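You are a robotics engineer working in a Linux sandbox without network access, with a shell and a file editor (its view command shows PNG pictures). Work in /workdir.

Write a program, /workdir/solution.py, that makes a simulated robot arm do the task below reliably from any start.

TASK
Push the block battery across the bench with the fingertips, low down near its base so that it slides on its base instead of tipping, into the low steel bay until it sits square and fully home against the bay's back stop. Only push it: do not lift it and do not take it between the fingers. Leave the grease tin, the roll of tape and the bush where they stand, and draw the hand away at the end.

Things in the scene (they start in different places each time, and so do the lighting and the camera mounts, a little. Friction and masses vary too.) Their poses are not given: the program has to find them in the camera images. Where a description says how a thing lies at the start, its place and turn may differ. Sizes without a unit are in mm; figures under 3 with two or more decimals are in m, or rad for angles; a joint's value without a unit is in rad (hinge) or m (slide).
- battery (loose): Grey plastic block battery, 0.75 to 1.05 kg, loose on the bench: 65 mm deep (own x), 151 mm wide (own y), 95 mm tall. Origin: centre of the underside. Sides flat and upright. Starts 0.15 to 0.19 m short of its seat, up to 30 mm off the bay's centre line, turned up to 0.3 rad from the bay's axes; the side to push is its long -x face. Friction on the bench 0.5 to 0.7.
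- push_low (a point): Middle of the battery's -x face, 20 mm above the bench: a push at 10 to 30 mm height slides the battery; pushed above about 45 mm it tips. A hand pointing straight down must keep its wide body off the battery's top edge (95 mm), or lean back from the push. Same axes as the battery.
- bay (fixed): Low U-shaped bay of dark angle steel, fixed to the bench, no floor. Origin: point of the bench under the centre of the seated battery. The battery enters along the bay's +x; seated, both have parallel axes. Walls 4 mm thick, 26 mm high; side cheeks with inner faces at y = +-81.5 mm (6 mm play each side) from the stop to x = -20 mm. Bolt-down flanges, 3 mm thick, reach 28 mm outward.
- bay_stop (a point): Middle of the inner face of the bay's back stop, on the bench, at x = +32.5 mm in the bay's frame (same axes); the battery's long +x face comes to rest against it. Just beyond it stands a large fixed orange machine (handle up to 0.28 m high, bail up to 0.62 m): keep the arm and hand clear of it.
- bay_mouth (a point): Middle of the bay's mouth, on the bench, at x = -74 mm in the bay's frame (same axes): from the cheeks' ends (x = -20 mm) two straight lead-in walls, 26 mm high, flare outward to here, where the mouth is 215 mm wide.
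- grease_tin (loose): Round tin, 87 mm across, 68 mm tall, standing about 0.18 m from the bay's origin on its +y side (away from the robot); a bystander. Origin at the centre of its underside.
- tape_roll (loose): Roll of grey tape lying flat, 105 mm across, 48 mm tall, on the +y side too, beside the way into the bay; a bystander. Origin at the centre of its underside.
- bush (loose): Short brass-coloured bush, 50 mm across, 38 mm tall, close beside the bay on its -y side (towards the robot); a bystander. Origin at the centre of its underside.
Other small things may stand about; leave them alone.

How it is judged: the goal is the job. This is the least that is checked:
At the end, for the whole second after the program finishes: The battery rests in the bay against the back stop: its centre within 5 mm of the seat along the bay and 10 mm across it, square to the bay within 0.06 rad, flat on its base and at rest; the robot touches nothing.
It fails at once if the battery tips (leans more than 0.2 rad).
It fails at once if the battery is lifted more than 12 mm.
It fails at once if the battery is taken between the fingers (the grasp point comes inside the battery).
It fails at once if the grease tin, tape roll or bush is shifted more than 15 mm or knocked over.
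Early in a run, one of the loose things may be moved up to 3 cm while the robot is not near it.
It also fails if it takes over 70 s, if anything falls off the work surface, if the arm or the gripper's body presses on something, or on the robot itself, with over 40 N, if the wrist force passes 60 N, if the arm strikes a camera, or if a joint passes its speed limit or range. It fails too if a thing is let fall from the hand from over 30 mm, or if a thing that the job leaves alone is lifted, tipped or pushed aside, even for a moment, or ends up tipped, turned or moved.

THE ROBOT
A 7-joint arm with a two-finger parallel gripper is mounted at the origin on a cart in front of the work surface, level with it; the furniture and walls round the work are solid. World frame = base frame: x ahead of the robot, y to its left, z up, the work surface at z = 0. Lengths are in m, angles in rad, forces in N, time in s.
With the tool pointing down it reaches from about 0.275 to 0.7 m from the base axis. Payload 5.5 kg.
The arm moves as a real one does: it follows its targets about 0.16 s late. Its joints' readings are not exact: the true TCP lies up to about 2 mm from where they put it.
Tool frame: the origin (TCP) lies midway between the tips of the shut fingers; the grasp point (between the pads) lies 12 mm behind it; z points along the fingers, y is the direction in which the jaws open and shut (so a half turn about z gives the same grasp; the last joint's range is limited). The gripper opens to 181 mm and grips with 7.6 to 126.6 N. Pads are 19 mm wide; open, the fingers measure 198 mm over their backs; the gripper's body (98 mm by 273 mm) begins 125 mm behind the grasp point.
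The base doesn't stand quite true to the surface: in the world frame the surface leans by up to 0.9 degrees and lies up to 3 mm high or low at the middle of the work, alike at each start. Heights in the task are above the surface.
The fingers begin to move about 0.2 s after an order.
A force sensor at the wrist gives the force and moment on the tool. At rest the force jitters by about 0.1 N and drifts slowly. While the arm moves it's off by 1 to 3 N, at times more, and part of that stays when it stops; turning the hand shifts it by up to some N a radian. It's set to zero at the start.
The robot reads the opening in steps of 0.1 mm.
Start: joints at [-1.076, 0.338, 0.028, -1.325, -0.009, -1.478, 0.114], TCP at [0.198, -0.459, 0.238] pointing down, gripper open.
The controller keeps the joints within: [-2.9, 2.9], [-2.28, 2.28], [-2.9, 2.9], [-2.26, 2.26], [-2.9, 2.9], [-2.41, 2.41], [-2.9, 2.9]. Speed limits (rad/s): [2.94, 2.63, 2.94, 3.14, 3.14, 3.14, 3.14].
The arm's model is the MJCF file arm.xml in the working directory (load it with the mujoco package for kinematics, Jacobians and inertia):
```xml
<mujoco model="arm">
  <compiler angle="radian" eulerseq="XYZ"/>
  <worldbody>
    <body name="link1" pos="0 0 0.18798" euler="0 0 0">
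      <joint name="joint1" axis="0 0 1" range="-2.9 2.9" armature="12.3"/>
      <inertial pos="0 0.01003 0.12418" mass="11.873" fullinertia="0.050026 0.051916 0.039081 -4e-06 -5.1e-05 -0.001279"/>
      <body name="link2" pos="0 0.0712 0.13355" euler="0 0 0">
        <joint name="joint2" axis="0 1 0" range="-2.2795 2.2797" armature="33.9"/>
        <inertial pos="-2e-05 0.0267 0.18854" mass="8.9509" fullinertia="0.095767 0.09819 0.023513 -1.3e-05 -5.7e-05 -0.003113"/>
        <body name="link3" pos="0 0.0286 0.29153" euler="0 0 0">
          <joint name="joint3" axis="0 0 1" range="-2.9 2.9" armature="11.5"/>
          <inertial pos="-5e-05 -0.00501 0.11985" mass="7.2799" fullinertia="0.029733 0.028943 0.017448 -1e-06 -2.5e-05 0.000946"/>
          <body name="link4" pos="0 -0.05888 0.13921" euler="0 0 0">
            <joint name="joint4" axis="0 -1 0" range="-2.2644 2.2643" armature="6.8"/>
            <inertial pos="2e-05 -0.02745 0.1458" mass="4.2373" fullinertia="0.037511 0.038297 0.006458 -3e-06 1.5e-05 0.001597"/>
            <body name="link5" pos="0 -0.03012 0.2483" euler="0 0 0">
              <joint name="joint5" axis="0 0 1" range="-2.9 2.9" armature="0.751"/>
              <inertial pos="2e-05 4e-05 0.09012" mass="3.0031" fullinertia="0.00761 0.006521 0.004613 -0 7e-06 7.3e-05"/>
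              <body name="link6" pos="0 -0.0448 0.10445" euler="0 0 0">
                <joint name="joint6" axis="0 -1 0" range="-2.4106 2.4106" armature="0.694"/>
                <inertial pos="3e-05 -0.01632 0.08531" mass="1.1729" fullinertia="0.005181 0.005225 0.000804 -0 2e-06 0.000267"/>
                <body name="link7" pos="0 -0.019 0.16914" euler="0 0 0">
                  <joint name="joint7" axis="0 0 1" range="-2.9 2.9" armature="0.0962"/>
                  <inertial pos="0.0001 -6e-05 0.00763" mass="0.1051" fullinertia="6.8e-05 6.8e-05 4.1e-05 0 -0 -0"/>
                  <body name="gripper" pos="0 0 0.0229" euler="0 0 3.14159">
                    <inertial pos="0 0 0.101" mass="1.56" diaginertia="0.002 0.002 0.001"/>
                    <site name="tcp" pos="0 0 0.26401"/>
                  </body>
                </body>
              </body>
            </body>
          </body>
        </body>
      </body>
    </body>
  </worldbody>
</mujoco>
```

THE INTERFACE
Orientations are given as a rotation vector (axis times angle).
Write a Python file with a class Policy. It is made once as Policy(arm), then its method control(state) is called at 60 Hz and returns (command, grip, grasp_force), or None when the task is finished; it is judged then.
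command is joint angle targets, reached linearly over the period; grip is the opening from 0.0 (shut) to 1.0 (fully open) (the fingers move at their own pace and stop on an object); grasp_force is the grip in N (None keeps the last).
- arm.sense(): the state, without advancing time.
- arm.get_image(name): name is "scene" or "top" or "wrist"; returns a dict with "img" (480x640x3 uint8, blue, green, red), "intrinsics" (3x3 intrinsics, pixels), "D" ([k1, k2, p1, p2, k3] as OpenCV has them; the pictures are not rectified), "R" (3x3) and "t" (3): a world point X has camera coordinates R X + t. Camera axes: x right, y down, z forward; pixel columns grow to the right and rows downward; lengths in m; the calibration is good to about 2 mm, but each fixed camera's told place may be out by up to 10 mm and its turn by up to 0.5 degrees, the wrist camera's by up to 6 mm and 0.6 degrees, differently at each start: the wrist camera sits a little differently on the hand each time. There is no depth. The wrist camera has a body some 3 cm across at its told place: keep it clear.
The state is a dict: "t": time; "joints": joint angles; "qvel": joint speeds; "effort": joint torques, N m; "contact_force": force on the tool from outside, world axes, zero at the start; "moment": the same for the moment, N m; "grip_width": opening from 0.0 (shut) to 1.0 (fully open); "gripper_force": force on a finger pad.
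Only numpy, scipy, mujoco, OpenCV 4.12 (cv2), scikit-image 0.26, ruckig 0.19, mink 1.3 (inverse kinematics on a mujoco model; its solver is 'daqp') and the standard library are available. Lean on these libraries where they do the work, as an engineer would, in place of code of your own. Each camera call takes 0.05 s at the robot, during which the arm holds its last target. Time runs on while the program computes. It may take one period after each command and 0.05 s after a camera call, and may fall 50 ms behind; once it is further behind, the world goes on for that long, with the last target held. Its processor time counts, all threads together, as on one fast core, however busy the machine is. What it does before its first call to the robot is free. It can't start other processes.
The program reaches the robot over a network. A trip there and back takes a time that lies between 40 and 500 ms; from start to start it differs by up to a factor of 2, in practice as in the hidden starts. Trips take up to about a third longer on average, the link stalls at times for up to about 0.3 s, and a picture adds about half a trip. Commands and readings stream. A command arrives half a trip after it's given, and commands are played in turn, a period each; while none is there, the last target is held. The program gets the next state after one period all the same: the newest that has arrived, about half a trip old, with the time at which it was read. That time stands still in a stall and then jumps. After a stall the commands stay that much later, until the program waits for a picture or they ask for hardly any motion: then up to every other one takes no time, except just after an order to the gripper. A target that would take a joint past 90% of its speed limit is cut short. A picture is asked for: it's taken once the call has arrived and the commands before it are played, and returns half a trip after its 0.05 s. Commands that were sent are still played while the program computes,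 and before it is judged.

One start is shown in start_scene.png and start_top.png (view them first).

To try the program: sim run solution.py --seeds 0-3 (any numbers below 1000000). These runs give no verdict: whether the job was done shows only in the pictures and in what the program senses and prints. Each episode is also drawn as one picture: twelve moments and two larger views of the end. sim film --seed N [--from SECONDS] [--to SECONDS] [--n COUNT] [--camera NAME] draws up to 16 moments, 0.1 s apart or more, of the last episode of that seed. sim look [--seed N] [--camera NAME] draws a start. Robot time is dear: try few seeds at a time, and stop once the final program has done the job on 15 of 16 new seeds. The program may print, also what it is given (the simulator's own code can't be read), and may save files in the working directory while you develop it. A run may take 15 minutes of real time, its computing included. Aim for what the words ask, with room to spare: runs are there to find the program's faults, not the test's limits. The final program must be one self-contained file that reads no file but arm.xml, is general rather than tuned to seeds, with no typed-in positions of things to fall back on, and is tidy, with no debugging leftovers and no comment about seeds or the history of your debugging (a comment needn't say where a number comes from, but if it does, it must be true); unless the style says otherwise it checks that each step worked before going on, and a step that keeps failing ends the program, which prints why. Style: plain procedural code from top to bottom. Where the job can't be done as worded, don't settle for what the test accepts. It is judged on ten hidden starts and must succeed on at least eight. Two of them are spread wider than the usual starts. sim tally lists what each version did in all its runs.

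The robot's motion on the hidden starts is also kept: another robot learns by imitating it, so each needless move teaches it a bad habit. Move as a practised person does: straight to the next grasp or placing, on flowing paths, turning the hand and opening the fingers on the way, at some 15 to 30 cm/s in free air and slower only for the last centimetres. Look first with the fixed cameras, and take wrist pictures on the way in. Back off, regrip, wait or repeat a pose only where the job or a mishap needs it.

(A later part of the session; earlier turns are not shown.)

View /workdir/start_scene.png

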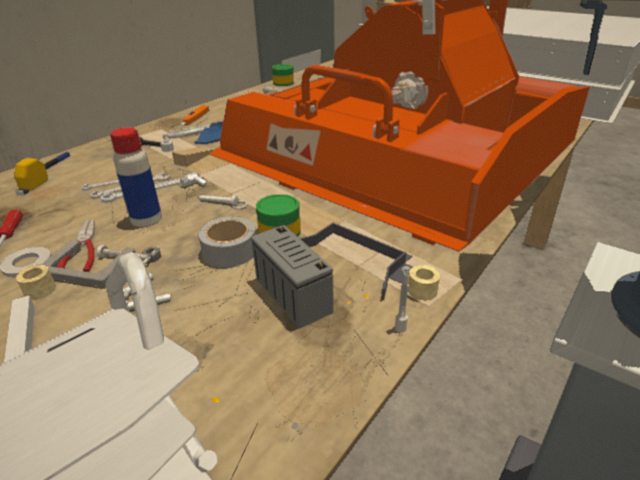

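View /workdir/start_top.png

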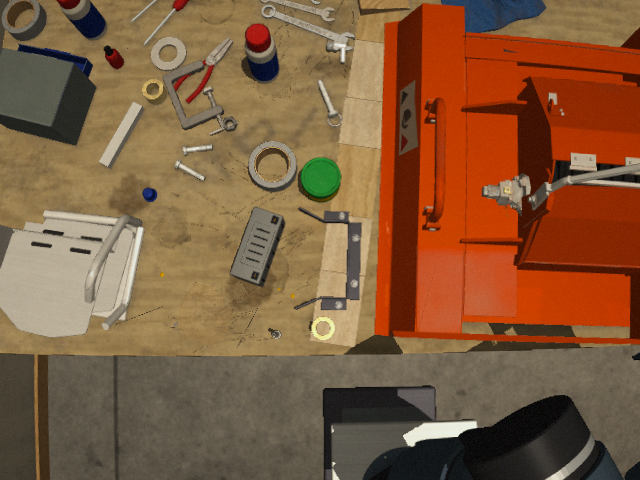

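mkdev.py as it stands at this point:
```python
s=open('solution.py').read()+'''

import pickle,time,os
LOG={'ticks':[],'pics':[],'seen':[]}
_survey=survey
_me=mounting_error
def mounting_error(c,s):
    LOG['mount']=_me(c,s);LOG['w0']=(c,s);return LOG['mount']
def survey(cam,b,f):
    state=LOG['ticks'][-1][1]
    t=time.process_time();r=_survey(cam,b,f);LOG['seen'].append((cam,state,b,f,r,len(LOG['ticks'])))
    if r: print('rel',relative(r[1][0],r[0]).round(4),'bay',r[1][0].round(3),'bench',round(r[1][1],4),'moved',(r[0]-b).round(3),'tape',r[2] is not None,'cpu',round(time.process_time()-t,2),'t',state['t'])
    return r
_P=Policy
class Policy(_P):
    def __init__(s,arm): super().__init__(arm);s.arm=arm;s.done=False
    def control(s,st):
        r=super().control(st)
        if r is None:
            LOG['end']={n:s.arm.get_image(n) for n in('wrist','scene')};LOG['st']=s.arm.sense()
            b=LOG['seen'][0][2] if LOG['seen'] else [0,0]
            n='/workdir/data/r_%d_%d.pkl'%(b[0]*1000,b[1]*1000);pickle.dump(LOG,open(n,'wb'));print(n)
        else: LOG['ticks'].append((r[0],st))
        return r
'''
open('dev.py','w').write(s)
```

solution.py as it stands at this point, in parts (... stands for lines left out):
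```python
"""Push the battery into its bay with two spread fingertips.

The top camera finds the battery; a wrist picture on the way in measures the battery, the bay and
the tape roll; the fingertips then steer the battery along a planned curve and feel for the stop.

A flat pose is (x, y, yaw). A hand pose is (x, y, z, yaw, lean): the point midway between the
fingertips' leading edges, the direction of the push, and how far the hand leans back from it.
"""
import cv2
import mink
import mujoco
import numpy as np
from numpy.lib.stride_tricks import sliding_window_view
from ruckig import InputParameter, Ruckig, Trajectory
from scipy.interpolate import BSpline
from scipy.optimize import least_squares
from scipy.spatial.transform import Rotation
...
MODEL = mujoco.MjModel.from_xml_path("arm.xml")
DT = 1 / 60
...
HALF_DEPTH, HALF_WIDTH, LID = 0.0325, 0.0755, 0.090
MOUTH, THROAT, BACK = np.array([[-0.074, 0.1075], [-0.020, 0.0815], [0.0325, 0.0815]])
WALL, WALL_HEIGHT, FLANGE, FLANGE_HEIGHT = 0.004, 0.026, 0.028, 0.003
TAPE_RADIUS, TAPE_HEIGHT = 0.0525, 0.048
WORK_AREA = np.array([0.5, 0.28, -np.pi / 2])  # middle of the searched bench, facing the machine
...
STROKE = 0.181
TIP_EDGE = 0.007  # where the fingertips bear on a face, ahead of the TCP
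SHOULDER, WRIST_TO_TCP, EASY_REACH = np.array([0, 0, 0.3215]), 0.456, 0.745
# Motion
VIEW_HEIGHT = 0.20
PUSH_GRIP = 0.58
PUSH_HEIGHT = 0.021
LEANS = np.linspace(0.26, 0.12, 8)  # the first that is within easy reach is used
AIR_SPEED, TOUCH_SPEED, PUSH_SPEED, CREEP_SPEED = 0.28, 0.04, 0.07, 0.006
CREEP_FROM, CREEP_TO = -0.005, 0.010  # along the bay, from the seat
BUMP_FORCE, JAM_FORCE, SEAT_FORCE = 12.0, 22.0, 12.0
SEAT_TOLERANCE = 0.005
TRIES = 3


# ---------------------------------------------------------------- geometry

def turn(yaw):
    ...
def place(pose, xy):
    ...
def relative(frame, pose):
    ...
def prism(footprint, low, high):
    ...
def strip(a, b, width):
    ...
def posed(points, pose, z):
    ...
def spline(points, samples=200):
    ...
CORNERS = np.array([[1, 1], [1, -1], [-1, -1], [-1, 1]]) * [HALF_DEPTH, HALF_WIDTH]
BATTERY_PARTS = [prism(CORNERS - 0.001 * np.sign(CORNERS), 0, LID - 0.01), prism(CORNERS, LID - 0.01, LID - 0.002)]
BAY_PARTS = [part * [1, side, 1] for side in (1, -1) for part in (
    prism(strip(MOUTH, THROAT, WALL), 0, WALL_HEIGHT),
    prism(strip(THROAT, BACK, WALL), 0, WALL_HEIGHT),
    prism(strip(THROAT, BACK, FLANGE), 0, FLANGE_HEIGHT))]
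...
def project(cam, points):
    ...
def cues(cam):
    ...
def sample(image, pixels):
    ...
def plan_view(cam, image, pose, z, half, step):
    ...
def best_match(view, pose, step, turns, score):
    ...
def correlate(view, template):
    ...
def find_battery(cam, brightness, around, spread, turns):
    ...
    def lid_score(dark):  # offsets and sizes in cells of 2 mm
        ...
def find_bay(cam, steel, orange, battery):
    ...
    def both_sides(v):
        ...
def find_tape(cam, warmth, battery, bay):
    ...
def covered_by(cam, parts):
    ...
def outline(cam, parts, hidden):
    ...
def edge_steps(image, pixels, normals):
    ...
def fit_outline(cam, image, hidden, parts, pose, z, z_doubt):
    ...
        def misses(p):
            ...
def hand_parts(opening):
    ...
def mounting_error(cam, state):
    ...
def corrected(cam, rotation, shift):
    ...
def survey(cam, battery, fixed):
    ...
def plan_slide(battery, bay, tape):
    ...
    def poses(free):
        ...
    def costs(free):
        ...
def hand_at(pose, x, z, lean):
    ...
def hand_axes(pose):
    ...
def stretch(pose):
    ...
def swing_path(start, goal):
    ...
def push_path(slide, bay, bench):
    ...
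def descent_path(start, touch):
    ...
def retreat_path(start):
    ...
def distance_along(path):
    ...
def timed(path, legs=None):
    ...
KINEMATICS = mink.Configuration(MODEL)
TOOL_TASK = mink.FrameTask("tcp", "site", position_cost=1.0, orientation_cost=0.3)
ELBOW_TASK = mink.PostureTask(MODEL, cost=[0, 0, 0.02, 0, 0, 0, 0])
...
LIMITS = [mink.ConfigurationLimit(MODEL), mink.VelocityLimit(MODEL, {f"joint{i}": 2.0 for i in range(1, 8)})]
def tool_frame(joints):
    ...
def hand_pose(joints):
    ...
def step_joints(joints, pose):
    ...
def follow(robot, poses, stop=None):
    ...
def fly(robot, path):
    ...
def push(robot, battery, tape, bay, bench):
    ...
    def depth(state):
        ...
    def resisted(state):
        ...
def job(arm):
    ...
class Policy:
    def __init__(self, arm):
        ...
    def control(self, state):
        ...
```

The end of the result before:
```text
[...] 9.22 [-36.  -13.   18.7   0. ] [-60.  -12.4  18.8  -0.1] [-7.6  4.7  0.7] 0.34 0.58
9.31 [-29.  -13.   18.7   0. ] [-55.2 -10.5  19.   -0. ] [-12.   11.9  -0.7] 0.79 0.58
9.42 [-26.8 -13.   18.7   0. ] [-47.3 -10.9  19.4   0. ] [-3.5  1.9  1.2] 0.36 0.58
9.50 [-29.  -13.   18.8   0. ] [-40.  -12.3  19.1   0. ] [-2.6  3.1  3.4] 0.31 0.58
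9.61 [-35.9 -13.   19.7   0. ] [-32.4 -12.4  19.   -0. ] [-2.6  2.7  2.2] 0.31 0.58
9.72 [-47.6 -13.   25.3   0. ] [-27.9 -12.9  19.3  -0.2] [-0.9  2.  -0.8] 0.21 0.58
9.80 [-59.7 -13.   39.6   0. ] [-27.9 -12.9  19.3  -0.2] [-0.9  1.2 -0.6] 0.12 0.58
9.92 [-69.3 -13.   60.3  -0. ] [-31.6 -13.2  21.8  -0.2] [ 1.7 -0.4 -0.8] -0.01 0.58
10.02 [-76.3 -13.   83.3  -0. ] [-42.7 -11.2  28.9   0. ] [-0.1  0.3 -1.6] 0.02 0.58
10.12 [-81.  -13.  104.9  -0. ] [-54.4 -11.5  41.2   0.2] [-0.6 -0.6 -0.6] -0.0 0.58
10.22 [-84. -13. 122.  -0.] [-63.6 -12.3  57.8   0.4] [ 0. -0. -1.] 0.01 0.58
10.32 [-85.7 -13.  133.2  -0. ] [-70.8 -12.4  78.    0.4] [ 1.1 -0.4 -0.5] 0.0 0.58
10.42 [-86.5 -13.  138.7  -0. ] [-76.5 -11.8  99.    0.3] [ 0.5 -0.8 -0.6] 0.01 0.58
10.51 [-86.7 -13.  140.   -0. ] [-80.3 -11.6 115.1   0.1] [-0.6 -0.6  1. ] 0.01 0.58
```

```bash
cd /workdir; export OMP_NUM_THREADS=1 OPENBLAS_NUM_THREADS=1; cat > t6.py <<'E'
from solution import *
import pickle,time,os
d=pickle.load(open('data/p0_970.pkl','rb'));l=pickle.load(open('data/r_490_353.pkl','rb'))
for k in range(2):
    t=[time.process_time()];T=lambda n:(t.append(time.process_time()),print(n,round(t[-1]-t[-2],3),end='; '))
    cam=d['top'];b,w,o=cues(cam);T('cues');bt=find_battery(cam,b,WORK_AREA,.2,np.arange(-.88,.89,.08));T('bat');by=find_bay(cam,w+.4*b,o,bt);T('bay')
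    m=mounting_error(d['wrist'],d['st']);T('mount');P=timed(swing_path(hand_pose(d['st']['joints']),hand_at(bt,0,.2,0)));T('path');q=d['st']['joints']
    for p in P[:100]:q=step_joints(q,p)
    T('100 ik');r=survey(l['seen'][0][0],bt,None);T('survey');s=plan_slide(r[0],r[1][0],r[2]);push_path(s,*r[1]);T('plan');print(os.times()[:2])
E
python t6.py; python t6.py; python - <<'E'
import pickle,glob,os,numpy as np
for f in sorted(glob.glob('/workdir/data/r_*'),key=os.path.getmtime):
    L=pickle.load(open(f,'rb'));t=np.array([s['t'] for q,s in L['ticks']]);k=L['seen'][0][5];print(f[-11:],t[1].round(2),'swing',(t[k-1]-t[1]-(k-2)/60).round(2),'look gap',(t[k]-t[k-1]).round(2),'rest',(t[-1]-t[k]-(len(t)-1-k)/60).round(2))
E
```

```text
cues 0.016; bat 0.096; bay 0.075; mount 0.097; path 0.003; 100 ik 0.089; survey 0.199; plan 0.008; (1.35, 0.8)
cues 0.008; bat 0.064; bay 0.055; mount 0.047; path 0.001; 100 ik 0.048; survey 0.181; plan 0.008; (1.76, 0.8)
cues 0.018; bat 0.065; bay 0.05; mount 0.054; path 0.002; 100 ik 0.078; survey 0.122; plan 0.005; (1.26, 0.17)
cues 0.005; bat 0.038; bay 0.029; mount 0.032; path 0.001; 100 ik 0.058; survey 0.196; plan 0.008; (1.63, 0.17)
490_353.pkl 0.22 swing -0.02 look gap 0.02 rest 1.26
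571_200.pkl 0.15 swing 0.02 look gap 0.02 rest 0.47
584_338.pkl 0.23 swing 0.0 look gap 0.02 rest 0.52
492_226.pkl 0.22 swing 0.01 look gap 0.02 rest 0.6
425_291.pkl 0.68 swing 0.01 look gap 0.01 rest 0.72
510_212.pkl 0.65 swing 0.01 look gap 0.02 rest 0.53
589_246.pkl 0.97 swing 0.01 look gap 0.02 rest 0.46
512_394.pkl 0.88 swing 0.0 look gap 0.0 rest 0.63
557_321.pkl 0.75 swing -0.01 look gap 0.03 rest 0.53
503_312.pkl 1.34 swing -0.02 look gap 0.02 rest 0.47
```

```bash
cd /workdir; export OMP_NUM_THREADS=1 OPENBLAS_NUM_THREADS=1; python - <<'E'
from solution import *
import pickle
d=pickle.load(open('data/p0_970.pkl','rb'));c=d['scene']
b=least_squares(lambda p:project(c,np.r_[p,-.003])-[200+(1682-945)/3.5,170+575/3.5],[.3,.3]).x
r=least_squares(lambda p:project(c,np.r_[b,p])-[200+(1705-945)/3.5,170+366/3.5],[.1]);print(b,r.x,r.fun)
w=pickle.load(open('data/l_488_351.pkl','rb'))['wrist2']
b=least_squares(lambda p:project(w,np.r_[p,-.003])-[1290/2.5,447/2.5],[.3,.3]).x
r=least_squares(lambda p:project(w,np.r_[b,p])-[1450/2.5,471/2.5],[.1]);print(b,r.x,r.fun)
E
sed -i 's/12.0, 22.0, 12.0/12.0, 28.0, 12.0/' solution.py; python mkdev.py; sim run dev.py --seeds 33; sim film --seed 33 --from 6 --to 11 --n 8 --camera scene; sed -n '/^def push(/,$p' solution.py; awk 'length>120' solution.py
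```

```text
[0.34455512 0.284774  ] [0.10638715] [-0.03142744 -0.0034302 ]
[0.35291359 0.27836465] [0.1078244] [-0.7231996   3.42037921]
seed 33: ran (13.6 s, 0.75 s of it while the program computed)
  peaks (forces smoothed over 0.04 s; joint_speed as a share of its limit): {'wrist_N': 22.09, 'joint_speed': 0.34}
  printed:
    rel [-0.1652 -0.01    0.0279] bay [ 0.494  0.09  -1.714] bench -0.0026 moved [ 0.002  0.002 -0.035] tape True cpu 0.3 t 4.7667
    Seated: the stop was felt -0.1 mm from where it was seen.
    /workdir/data/r_505_253.pkl
seed 33 drawn, picture: /workdir/pics/film_15_33.png
1 run
picture: /workdir/pics/part_0_33.png
def push(robot, battery, tape, bay, bench):
    """Go down behind the battery and push until it resists. Returns where along the bay, or None."""
    slide = plan_slide(battery, bay, tape)
    stroke = push_path(slide, bay, bench)
    descent = descent_path(robot["pose"], stroke[0])
    path = np.vstack([descent, stroke[1:]])
    distance = distance_along(path)[len(descent) - 1:]
    creep = np.interp(CREEP_FROM, slide[:, 0], distance)
    legs = [(distance[0] - 0.006, AIR_SPEED, TOUCH_SPEED), (distance[0] + 0.003, TOUCH_SPEED, TOUCH_SPEED),
            (creep, PUSH_SPEED, CREEP_SPEED)]
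    if creep < distance[0] + 0.02:
        legs = [(distance[0] - 0.006, AIR_SPEED, CREEP_SPEED)]
    poses = timed(path, legs + [(distance[-1], CREEP_SPEED, 0)])
    rest = robot["state"]["contact_force"]

    def depth(state):
        return relative(bay, hand_pose(state["joints"])[[0, 1, 3]])[0] + HALF_DEPTH

    def resisted(state):
        limit = SEAT_FORCE if depth(state) > CREEP_FROM - 0.005 else JAM_FORCE
        return np.linalg.norm(state["contact_force"] - rest) > limit

    robot["grip"] = PUSH_GRIP
    stopped = yield from follow(robot, np.vstack([poses, [poses[-1]] * 45]), resisted)
    return depth(robot["state"]) if stopped else None


# ---------------------------------------------------------------- the job

def job(arm):
    state = arm.sense()
    robot = {"state": state, "joints": state["joints"], "pose": hand_pose(state["joints"]), "grip": 1.0}

    # Find the battery and the bay from above.
    for _ in range(TRIES):
        cam = arm.get_image("top")
        brightness, warmth, orange = cues(cam)
        battery = find_battery(cam, brightness, WORK_AREA, 0.2, np.arange(-0.88, 0.89, 0.08))
        if battery is not None:
            break
    else:
        print("Stopped: the top camera shows no battery.")
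        return
    bay = find_bay(cam, warmth + 0.4 * brightness, orange, battery)
    mounting = mounting_error(arm.get_image("wrist"), arm.sense())

    # Swing over to where the wrist camera sees both.
    view = hand_at(np.r_[battery[:2], (battery[2] + bay[2]) / 2], 0.018, VIEW_HEIGHT, 0)
    if (yield from fly(robot, swing_path(robot["pose"], view))):
        print("Stopped: the hand met something on the way to the battery.")
        return

    fixed = None
    for _ in range(TRIES):
        # Measure; if the picture is unclear, look from a little higher.
        seen = survey(corrected(arm.get_image("wrist"), *mounting), battery, fixed)
        if seen is None:
            print("The wrist picture shows no clear battery and bay.")
            yield from fly(robot, np.linspace(robot["pose"], robot["pose"] + [0, 0, 0.03, 0, 0], 2))
            continue
        battery, fixed, tape = seen

        # Push it home and draw the hand away.
        robot["state"] = arm.sense()
        depth = yield from push(robot, battery, tape, *fixed)
        held = hand_pose(robot["state"]["joints"])
        yield from follow(robot, timed(retreat_path(robot["pose"])))
        if depth is not None and depth > -SEAT_TOLERANCE:
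            print(f"Seated: the stop was felt {1000 * depth:+.1f} mm from where it was seen.")
            return
        print("The stop was not felt." if depth is None else f"Resistance {1000 * depth:+.1f} mm from the seat.")
        battery = np.r_[place(held[[0, 1, 3]], (HALF_DEPTH, 0)), held[3]]
    print(f"Stopped: the battery is not known to be seated after {TRIES} tries.")


class Policy:
    def __init__(self, arm):
        self.steps = job(arm)
        self.started = False

    def control(self, state):
        try:
            return self.steps.send(state if self.started else None)
        except StopIteration:
            return None
        finally:
            self.started = True
```

View /workdir/pics/part_0_33.png

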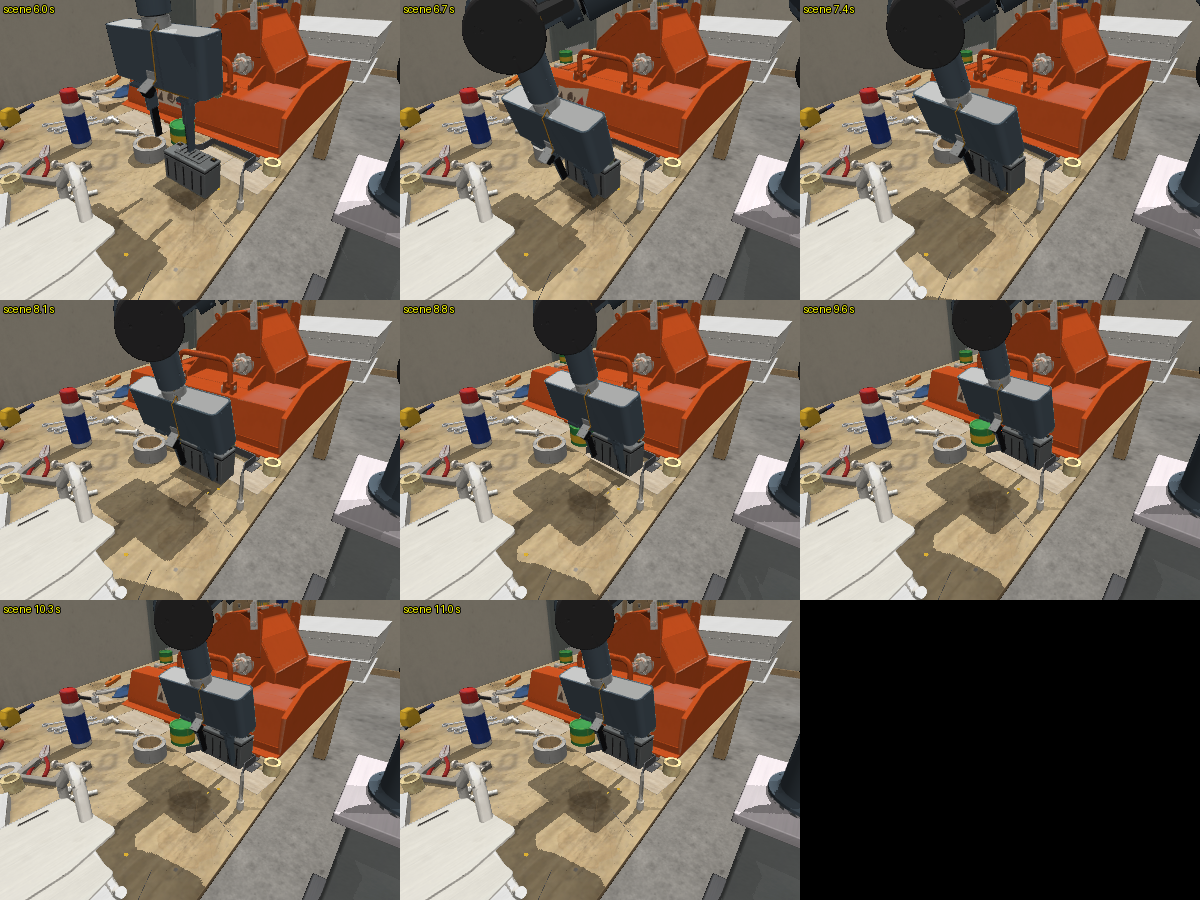

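```bash
cd /workdir; sed -i 's|"""Go down behind the battery and push until it resists. Returns where along the bay, or None."""|"""Go down behind the battery and push. Returns how far past the seat it resisted, or None if it never did."""|; s|^The top camera finds the battery; a wrist picture on the way in measures the battery, the bay and$|The top camera finds the battery and the bay; a wrist picture on the way in measures them and|' solution.py; head -9 solution.py; sim run solution.py --seeds 500-507 | grep -v -e printed
```

```text
"""Push the battery into its bay with two spread fingertips.

The top camera finds the battery and the bay; a wrist picture on the way in measures them and
the tape roll; the fingertips then steer the battery along a planned curve and feel for the stop.

A flat pose is (x, y, yaw). A hand pose is (x, y, z, yaw, lean): the point midway between the
fingertips' leading edges, the direction of the push, and how far the hand leans back from it.
"""
import cv2
seed 500: ran (13.22 s, 0.55 s of it while the program computed)
  peaks (forces smoothed over 0.04 s; joint_speed as a share of its limit): {'wrist_N': 20.17, 'joint_speed': 0.33}
    Seated: the stop was felt -1.9 mm from where it was seen.
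seed 501: ran (13.13 s, 0.5 s of it while the program computed)
  peaks (forces smoothed over 0.04 s; joint_speed as a share of its limit): {'wrist_N': 21.49, 'joint_speed': 0.32}
    Seated: the stop was felt +0.1 mm from where it was seen.
seed 502: ran (14.44 s, 0.92 s of it while the program computed)
  peaks (forces smoothed over 0.04 s; joint_speed as a share of its limit): {'wrist_N': 21.22, 'joint_speed': 0.32}
    Seated: the stop was felt -0.1 mm from where it was seen.
seed 503: ran (13.08 s, 0.79 s of it while the program computed)
  peaks (forces smoothed over 0.04 s; joint_speed as a share of its limit): {'wrist_N': 20.61, 'joint_speed': 0.34}
    Seated: the stop was felt +0.4 mm from where it was seen.
seed 504: ran (13.43 s, 1.14 s of it while the program computed)
  peaks (forces smoothed over 0.04 s; joint_speed as a share of its limit): {'wrist_N': 18.01, 'joint_speed': 0.31}
    Seated: the stop was felt -2.0 mm from where it was seen.
seed 505: ran (12.44 s)
  peaks (forces smoothed over 0.04 s; joint_speed as a share of its limit): {'wrist_N': 21.46, 'joint_speed': 0.31}
    Seated: the stop was felt +0.6 mm from where it was seen.
seed 506: ran (13.2 s, 0.24 s of it while the program computed)
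  peaks (forces smoothed over 0.04 s; joint_speed as a share of its limit): {'wrist_N': 30.43, 'joint_speed': 0.35}
    Seated: the stop was felt -0.6 mm from where it was seen.
seed 507: ran (13.35 s, 0.12 s of it while the program computed)
  peaks (forces smoothed over 0.04 s; joint_speed as a share of its limit): {'wrist_N': 25.69, 'joint_speed': 0.34}
    Seated: the stop was felt +0.3 mm from where it was seen.
seed 500 drawn, picture: /workdir/pics/film_23_500.png
seed 501 drawn, picture: /workdir/pics/film_23_501.png
seed 502 drawn, picture: /workdir/pics/film_23_502.png
seed 503 drawn, picture: /workdir/pics/film_23_503.png
seed 504 drawn, picture: /workdir/pics/film_23_504.png
seed 505 drawn, picture: /workdir/pics/film_23_505.png
seed 506 drawn, picture: /workdir/pics/film_23_506.png
seed 507 drawn, picture: /workdir/pics/film_23_507.png
8 run
```

```bash
cd /workdir; cat > mont.py <<'E'
import cv2,numpy as np,sys,glob
o=[]
for s in range(int(sys.argv[1]),int(sys.argv[2])+1):
    im=cv2.imread(sorted(glob.glob('pics/film_*_%d.png'%s))[-1])
    f=lambda k:cv2.resize(im[225*(k//4)+80:225*(k//4)+170,300*(k%4)+80:300*(k%4)+230],(275,165),interpolation=cv2.INTER_CUBIC)
    o.append(np.hstack([np.vstack([f(0),f(4)]),np.vstack([f(11),cv2.resize(im[775:1015,760:1020],(275,165))]),cv2.resize(im[675:1020,:600],(440,330))]))
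cv2.imwrite('m.png',np.vstack([np.hstack(o[i:i+2]) for i in range(0,len(o),2)]))
E
python mont.py 500 507
```

View /workdir/m.png

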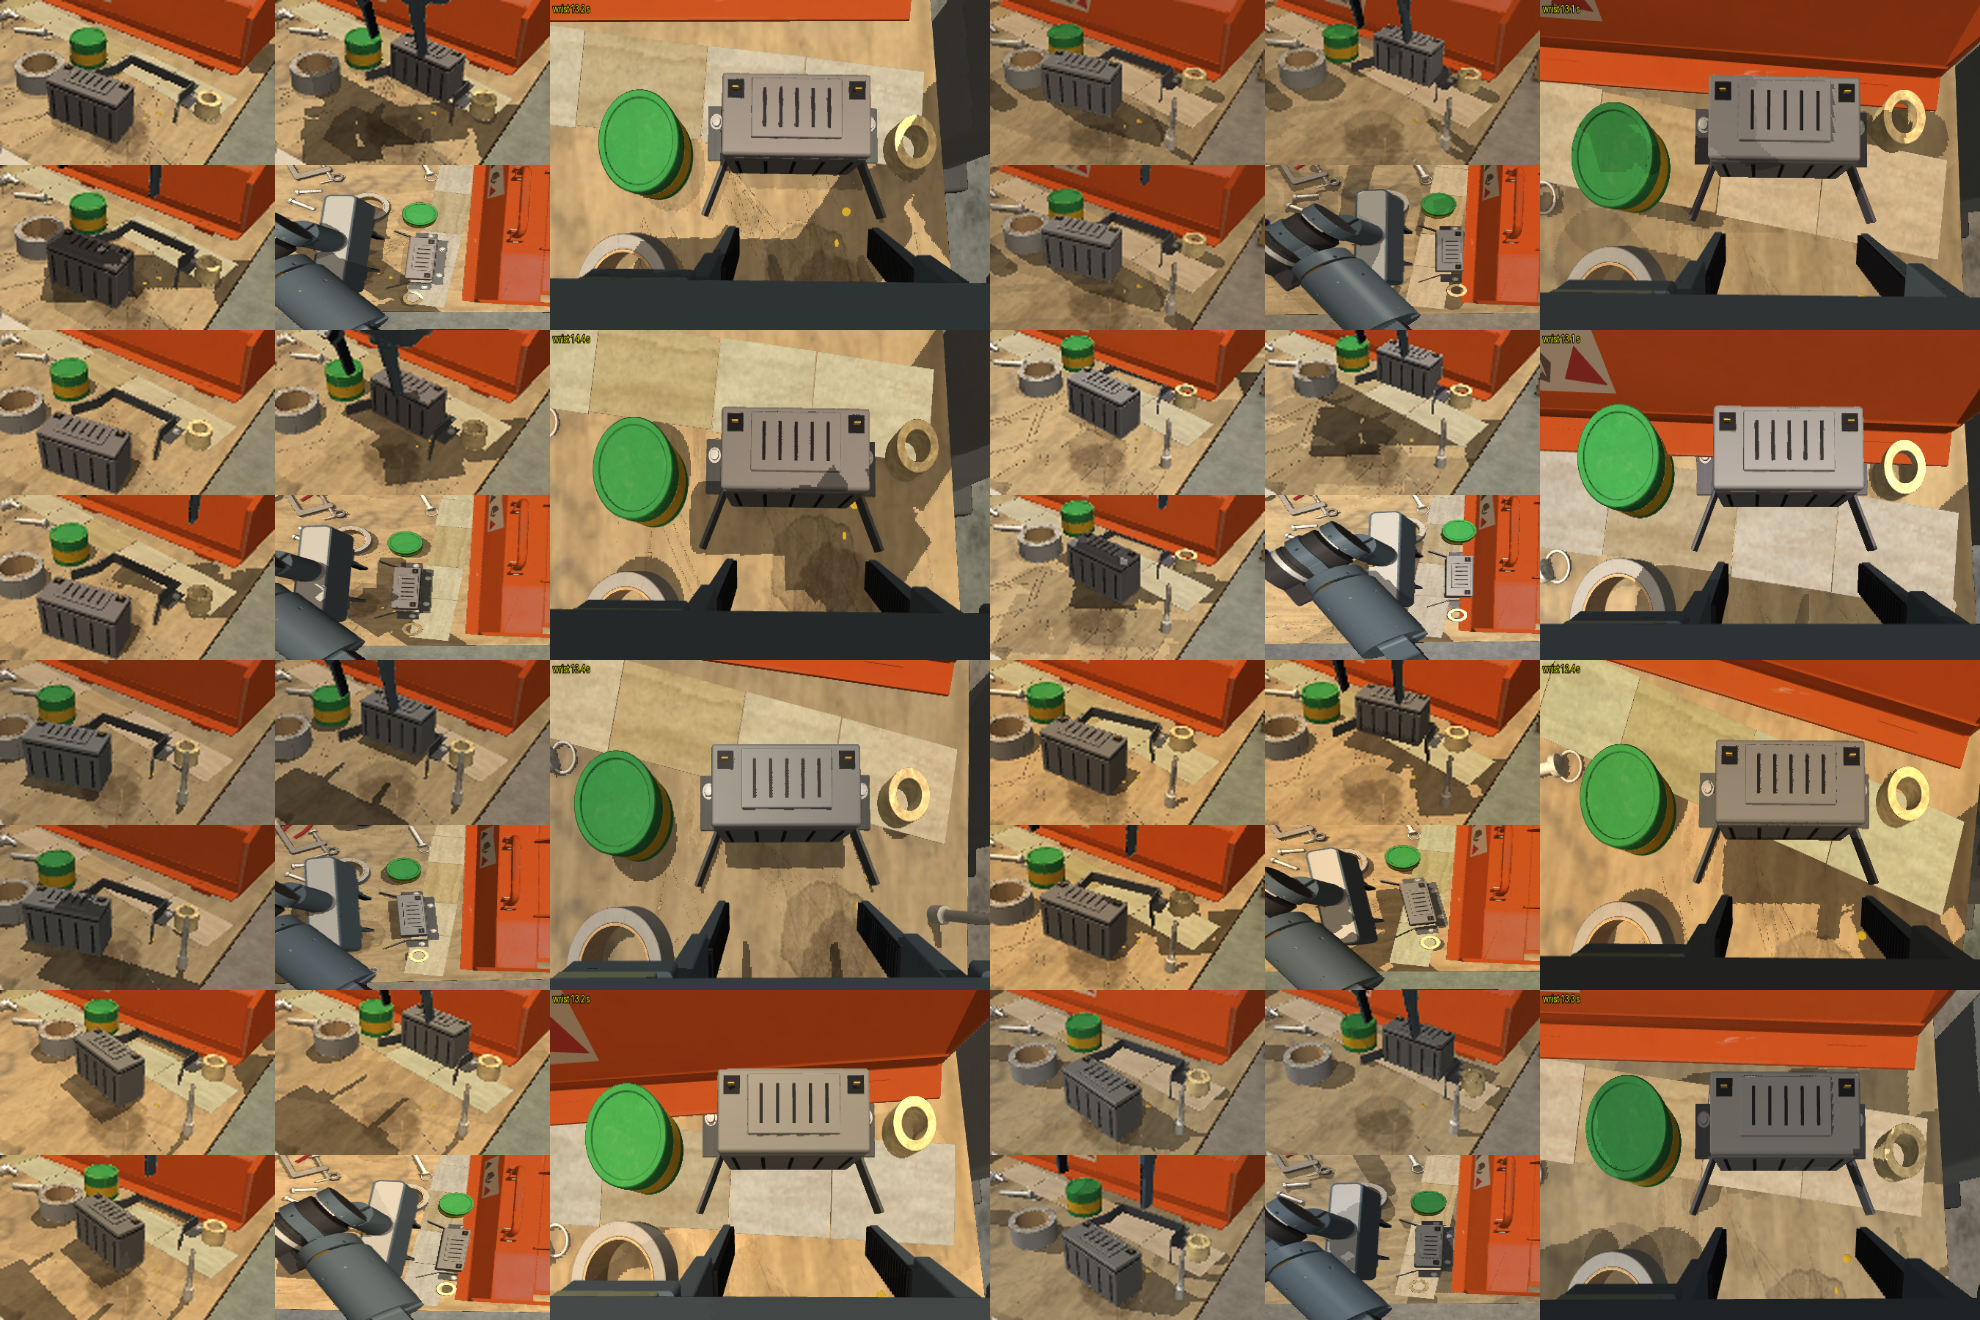

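```bash
cd /workdir; sim run solution.py --seeds 508-515 | grep -v -e printed -e drawn; python mont.py 508 515; sim tally
```

View /workdir/m.png

```text
seed 508: ran (14.16 s, 0.79 s of it while the program computed)
  peaks (forces smoothed over 0.04 s; joint_speed as a share of its limit): {'wrist_N': 23.96, 'joint_speed': 0.35}
    Seated: the stop was felt +1.0 mm from where it was seen.
seed 509: ran (12.65 s, 0.58 s of it while the program computed)
  peaks (forces smoothed over 0.04 s; joint_speed as a share of its limit): {'wrist_N': 19.52, 'joint_speed': 0.33}
    Seated: the stop was felt -1.3 mm from where it was seen.
seed 510: ran (14.51 s, 0.74 s of it while the program computed)
  peaks (forces smoothed over 0.04 s; joint_speed as a share of its limit): {'wrist_N': 26.01, 'joint_speed': 0.32}
    Seated: the stop was felt +0.0 mm from where it was seen.
seed 511: ran (13.76 s, 1.33 s of it while the program computed)
  peaks (forces smoothed over 0.04 s; joint_speed as a share of its limit): {'wrist_N': 23.74, 'joint_speed': 0.32}
    Seated: the stop was felt -1.2 mm from where it was seen.
seed 512: ran (14.37 s, 1.35 s of it while the program computed)
  peaks (forces smoothed over 0.04 s; joint_speed as a share of its limit): {'wrist_N': 20.02, 'joint_speed': 0.34}
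    Seated: the stop was felt +1.6 mm from where it was seen.
seed 513: ran (13.49 s, 0.57 s of it while the program computed)
  peaks (forces smoothed over 0.04 s; joint_speed as a share of its limit): {'wrist_N': 22.2, 'joint_speed': 0.34}
    Seated: the stop was felt -0.7 mm from where it was seen.
seed 514: ran (13.27 s, 0.75 s of it while the program computed)
  peaks (forces smoothed over 0.04 s; joint_speed as a share of its limit): {'wrist_N': 22.03, 'joint_speed': 0.35}
    Seated: the stop was felt -0.9 mm from where it was seen.
seed 515: ran (12.59 s, 0.56 s of it while the program computed)
  peaks (forces smoothed over 0.04 s; joint_speed as a share of its limit): {'wrist_N': 19.47, 'joint_speed': 0.32}
    Seated: the stop was felt -3.0 mm from where it was seen.
8 run
version 1, probe.py: 2 runs, on seeds 0-1; peak wrist force 0 N, highest fall 0 mm, largest shift of a thing to be left alone 0 mm
version 2, probe2.py: 2 runs, on seeds 0-1; peak wrist force 1 N, highest fall 0 mm, largest shift of a thing to be left alone 0 mm
version 3, dev.py: 1 runs, on seeds 1; peak wrist force 16 N, highest fall 0 mm, largest shift of a thing to be left alone 0 mm
version 4, dev.py: 4 runs, on seeds 0,7,20,35; peak wrist force 25 N, highest fall 0 mm, largest shift of a thing to be left alone 0 mm
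version 5, dev.py: 4 runs, on seeds 11,22-23,28; peak wrist force 28 N, highest fall 0 mm, largest shift of a thing to be left alone 0 mm
version 6, fault.py: 1 runs, on seeds 3; peak wrist force 20 N, highest fall 0 mm, largest shift of a thing to be left alone 0 mm
version 7, dev.py: 1 runs, on seeds 33; peak wrist force 22 N, highest fall 0 mm, largest shift of a thing to be left alone 0 mm
version 8, solution.py as it stands: 16 runs, on seeds 500-515; peak wrist force 30 N, highest fall 0 mm, largest shift of a thing to be left alone 0 mm
```

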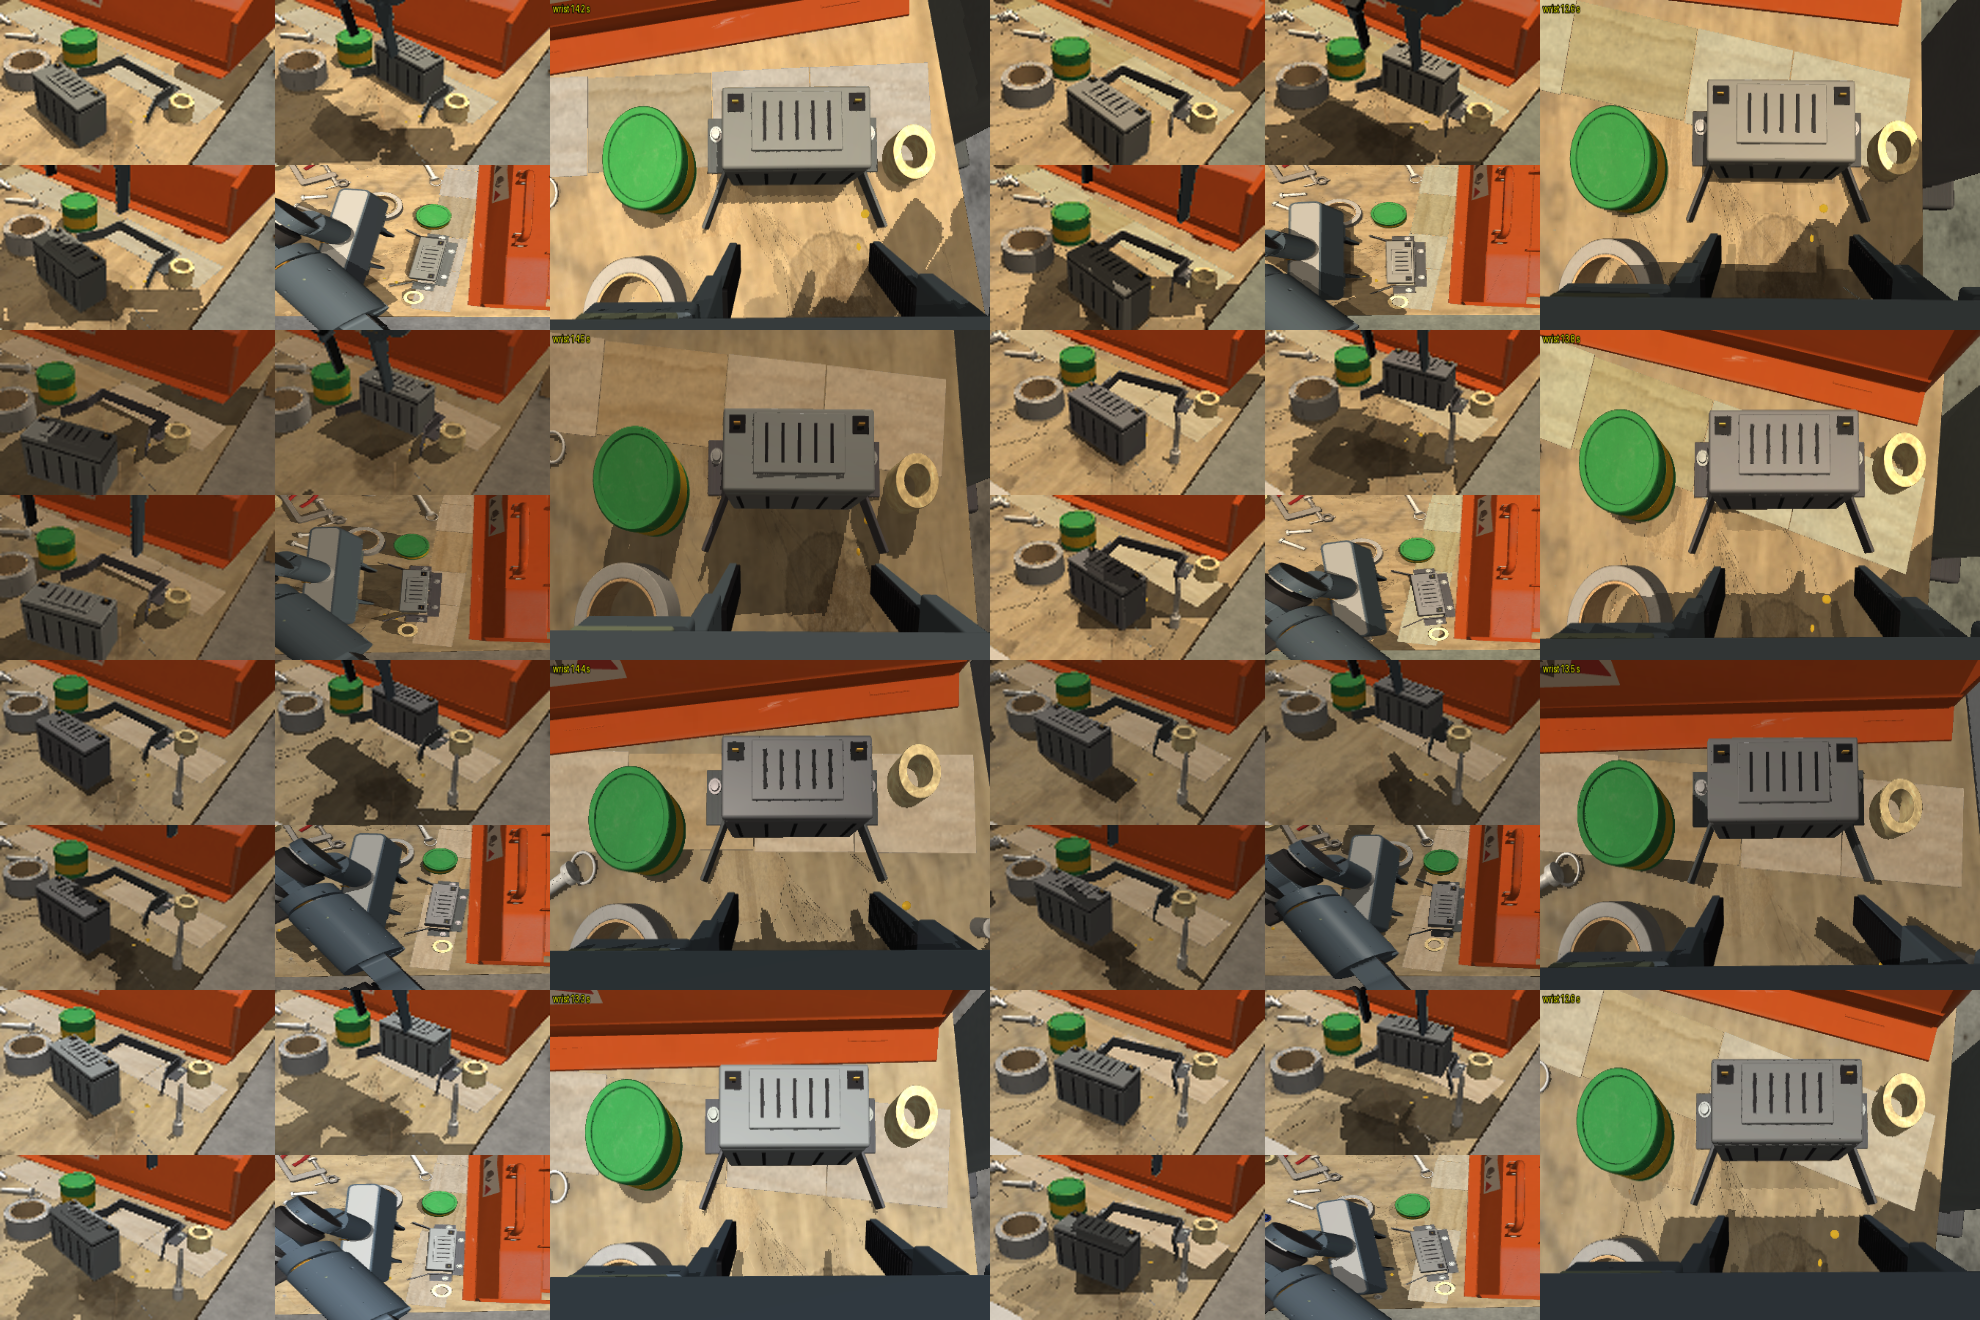

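```bash
cd /workdir; export OMP_NUM_THREADS=1 OPENBLAS_NUM_THREADS=1; python - <<'E'
from solution import *
import pickle,glob,os
n=bad=0;worst=0
for f in sorted(glob.glob('data/r_*'),key=os.path.getmtime)[5:]:
    c,_,b,_,_,_=pickle.load(open(f,'rb'))['seen'][0];r0=survey(c,b,None)
    for a in np.arange(8)*np.pi/4:
        r=survey(c,r0[0]+[.04*np.cos(a),.04*np.sin(a),.15*np.cos(3*a)],None);n+=1
        if r is None: bad+=1;continue
        worst=max(worst,abs(r[0]-r0[0])[:2].max(),abs(r[1][0]-r0[1][0])[:2].max())
print(n,bad,worst)
E
mkdir -p /tmp/devfiles; mv an.py base.py dev.py fault.py geo.py mk*.py mont.py probe*.py t?.py tr.py vis.py data a0.png m.png m2.png /tmp/devfiles; rm -rf __pycache__; ls
```

```text
48 0 0.00018121601263501597
arm.xml
pics
solution.py
start_scene.png
start_top.png
mv: cannot stat 'tr.py': No such file or directory
```

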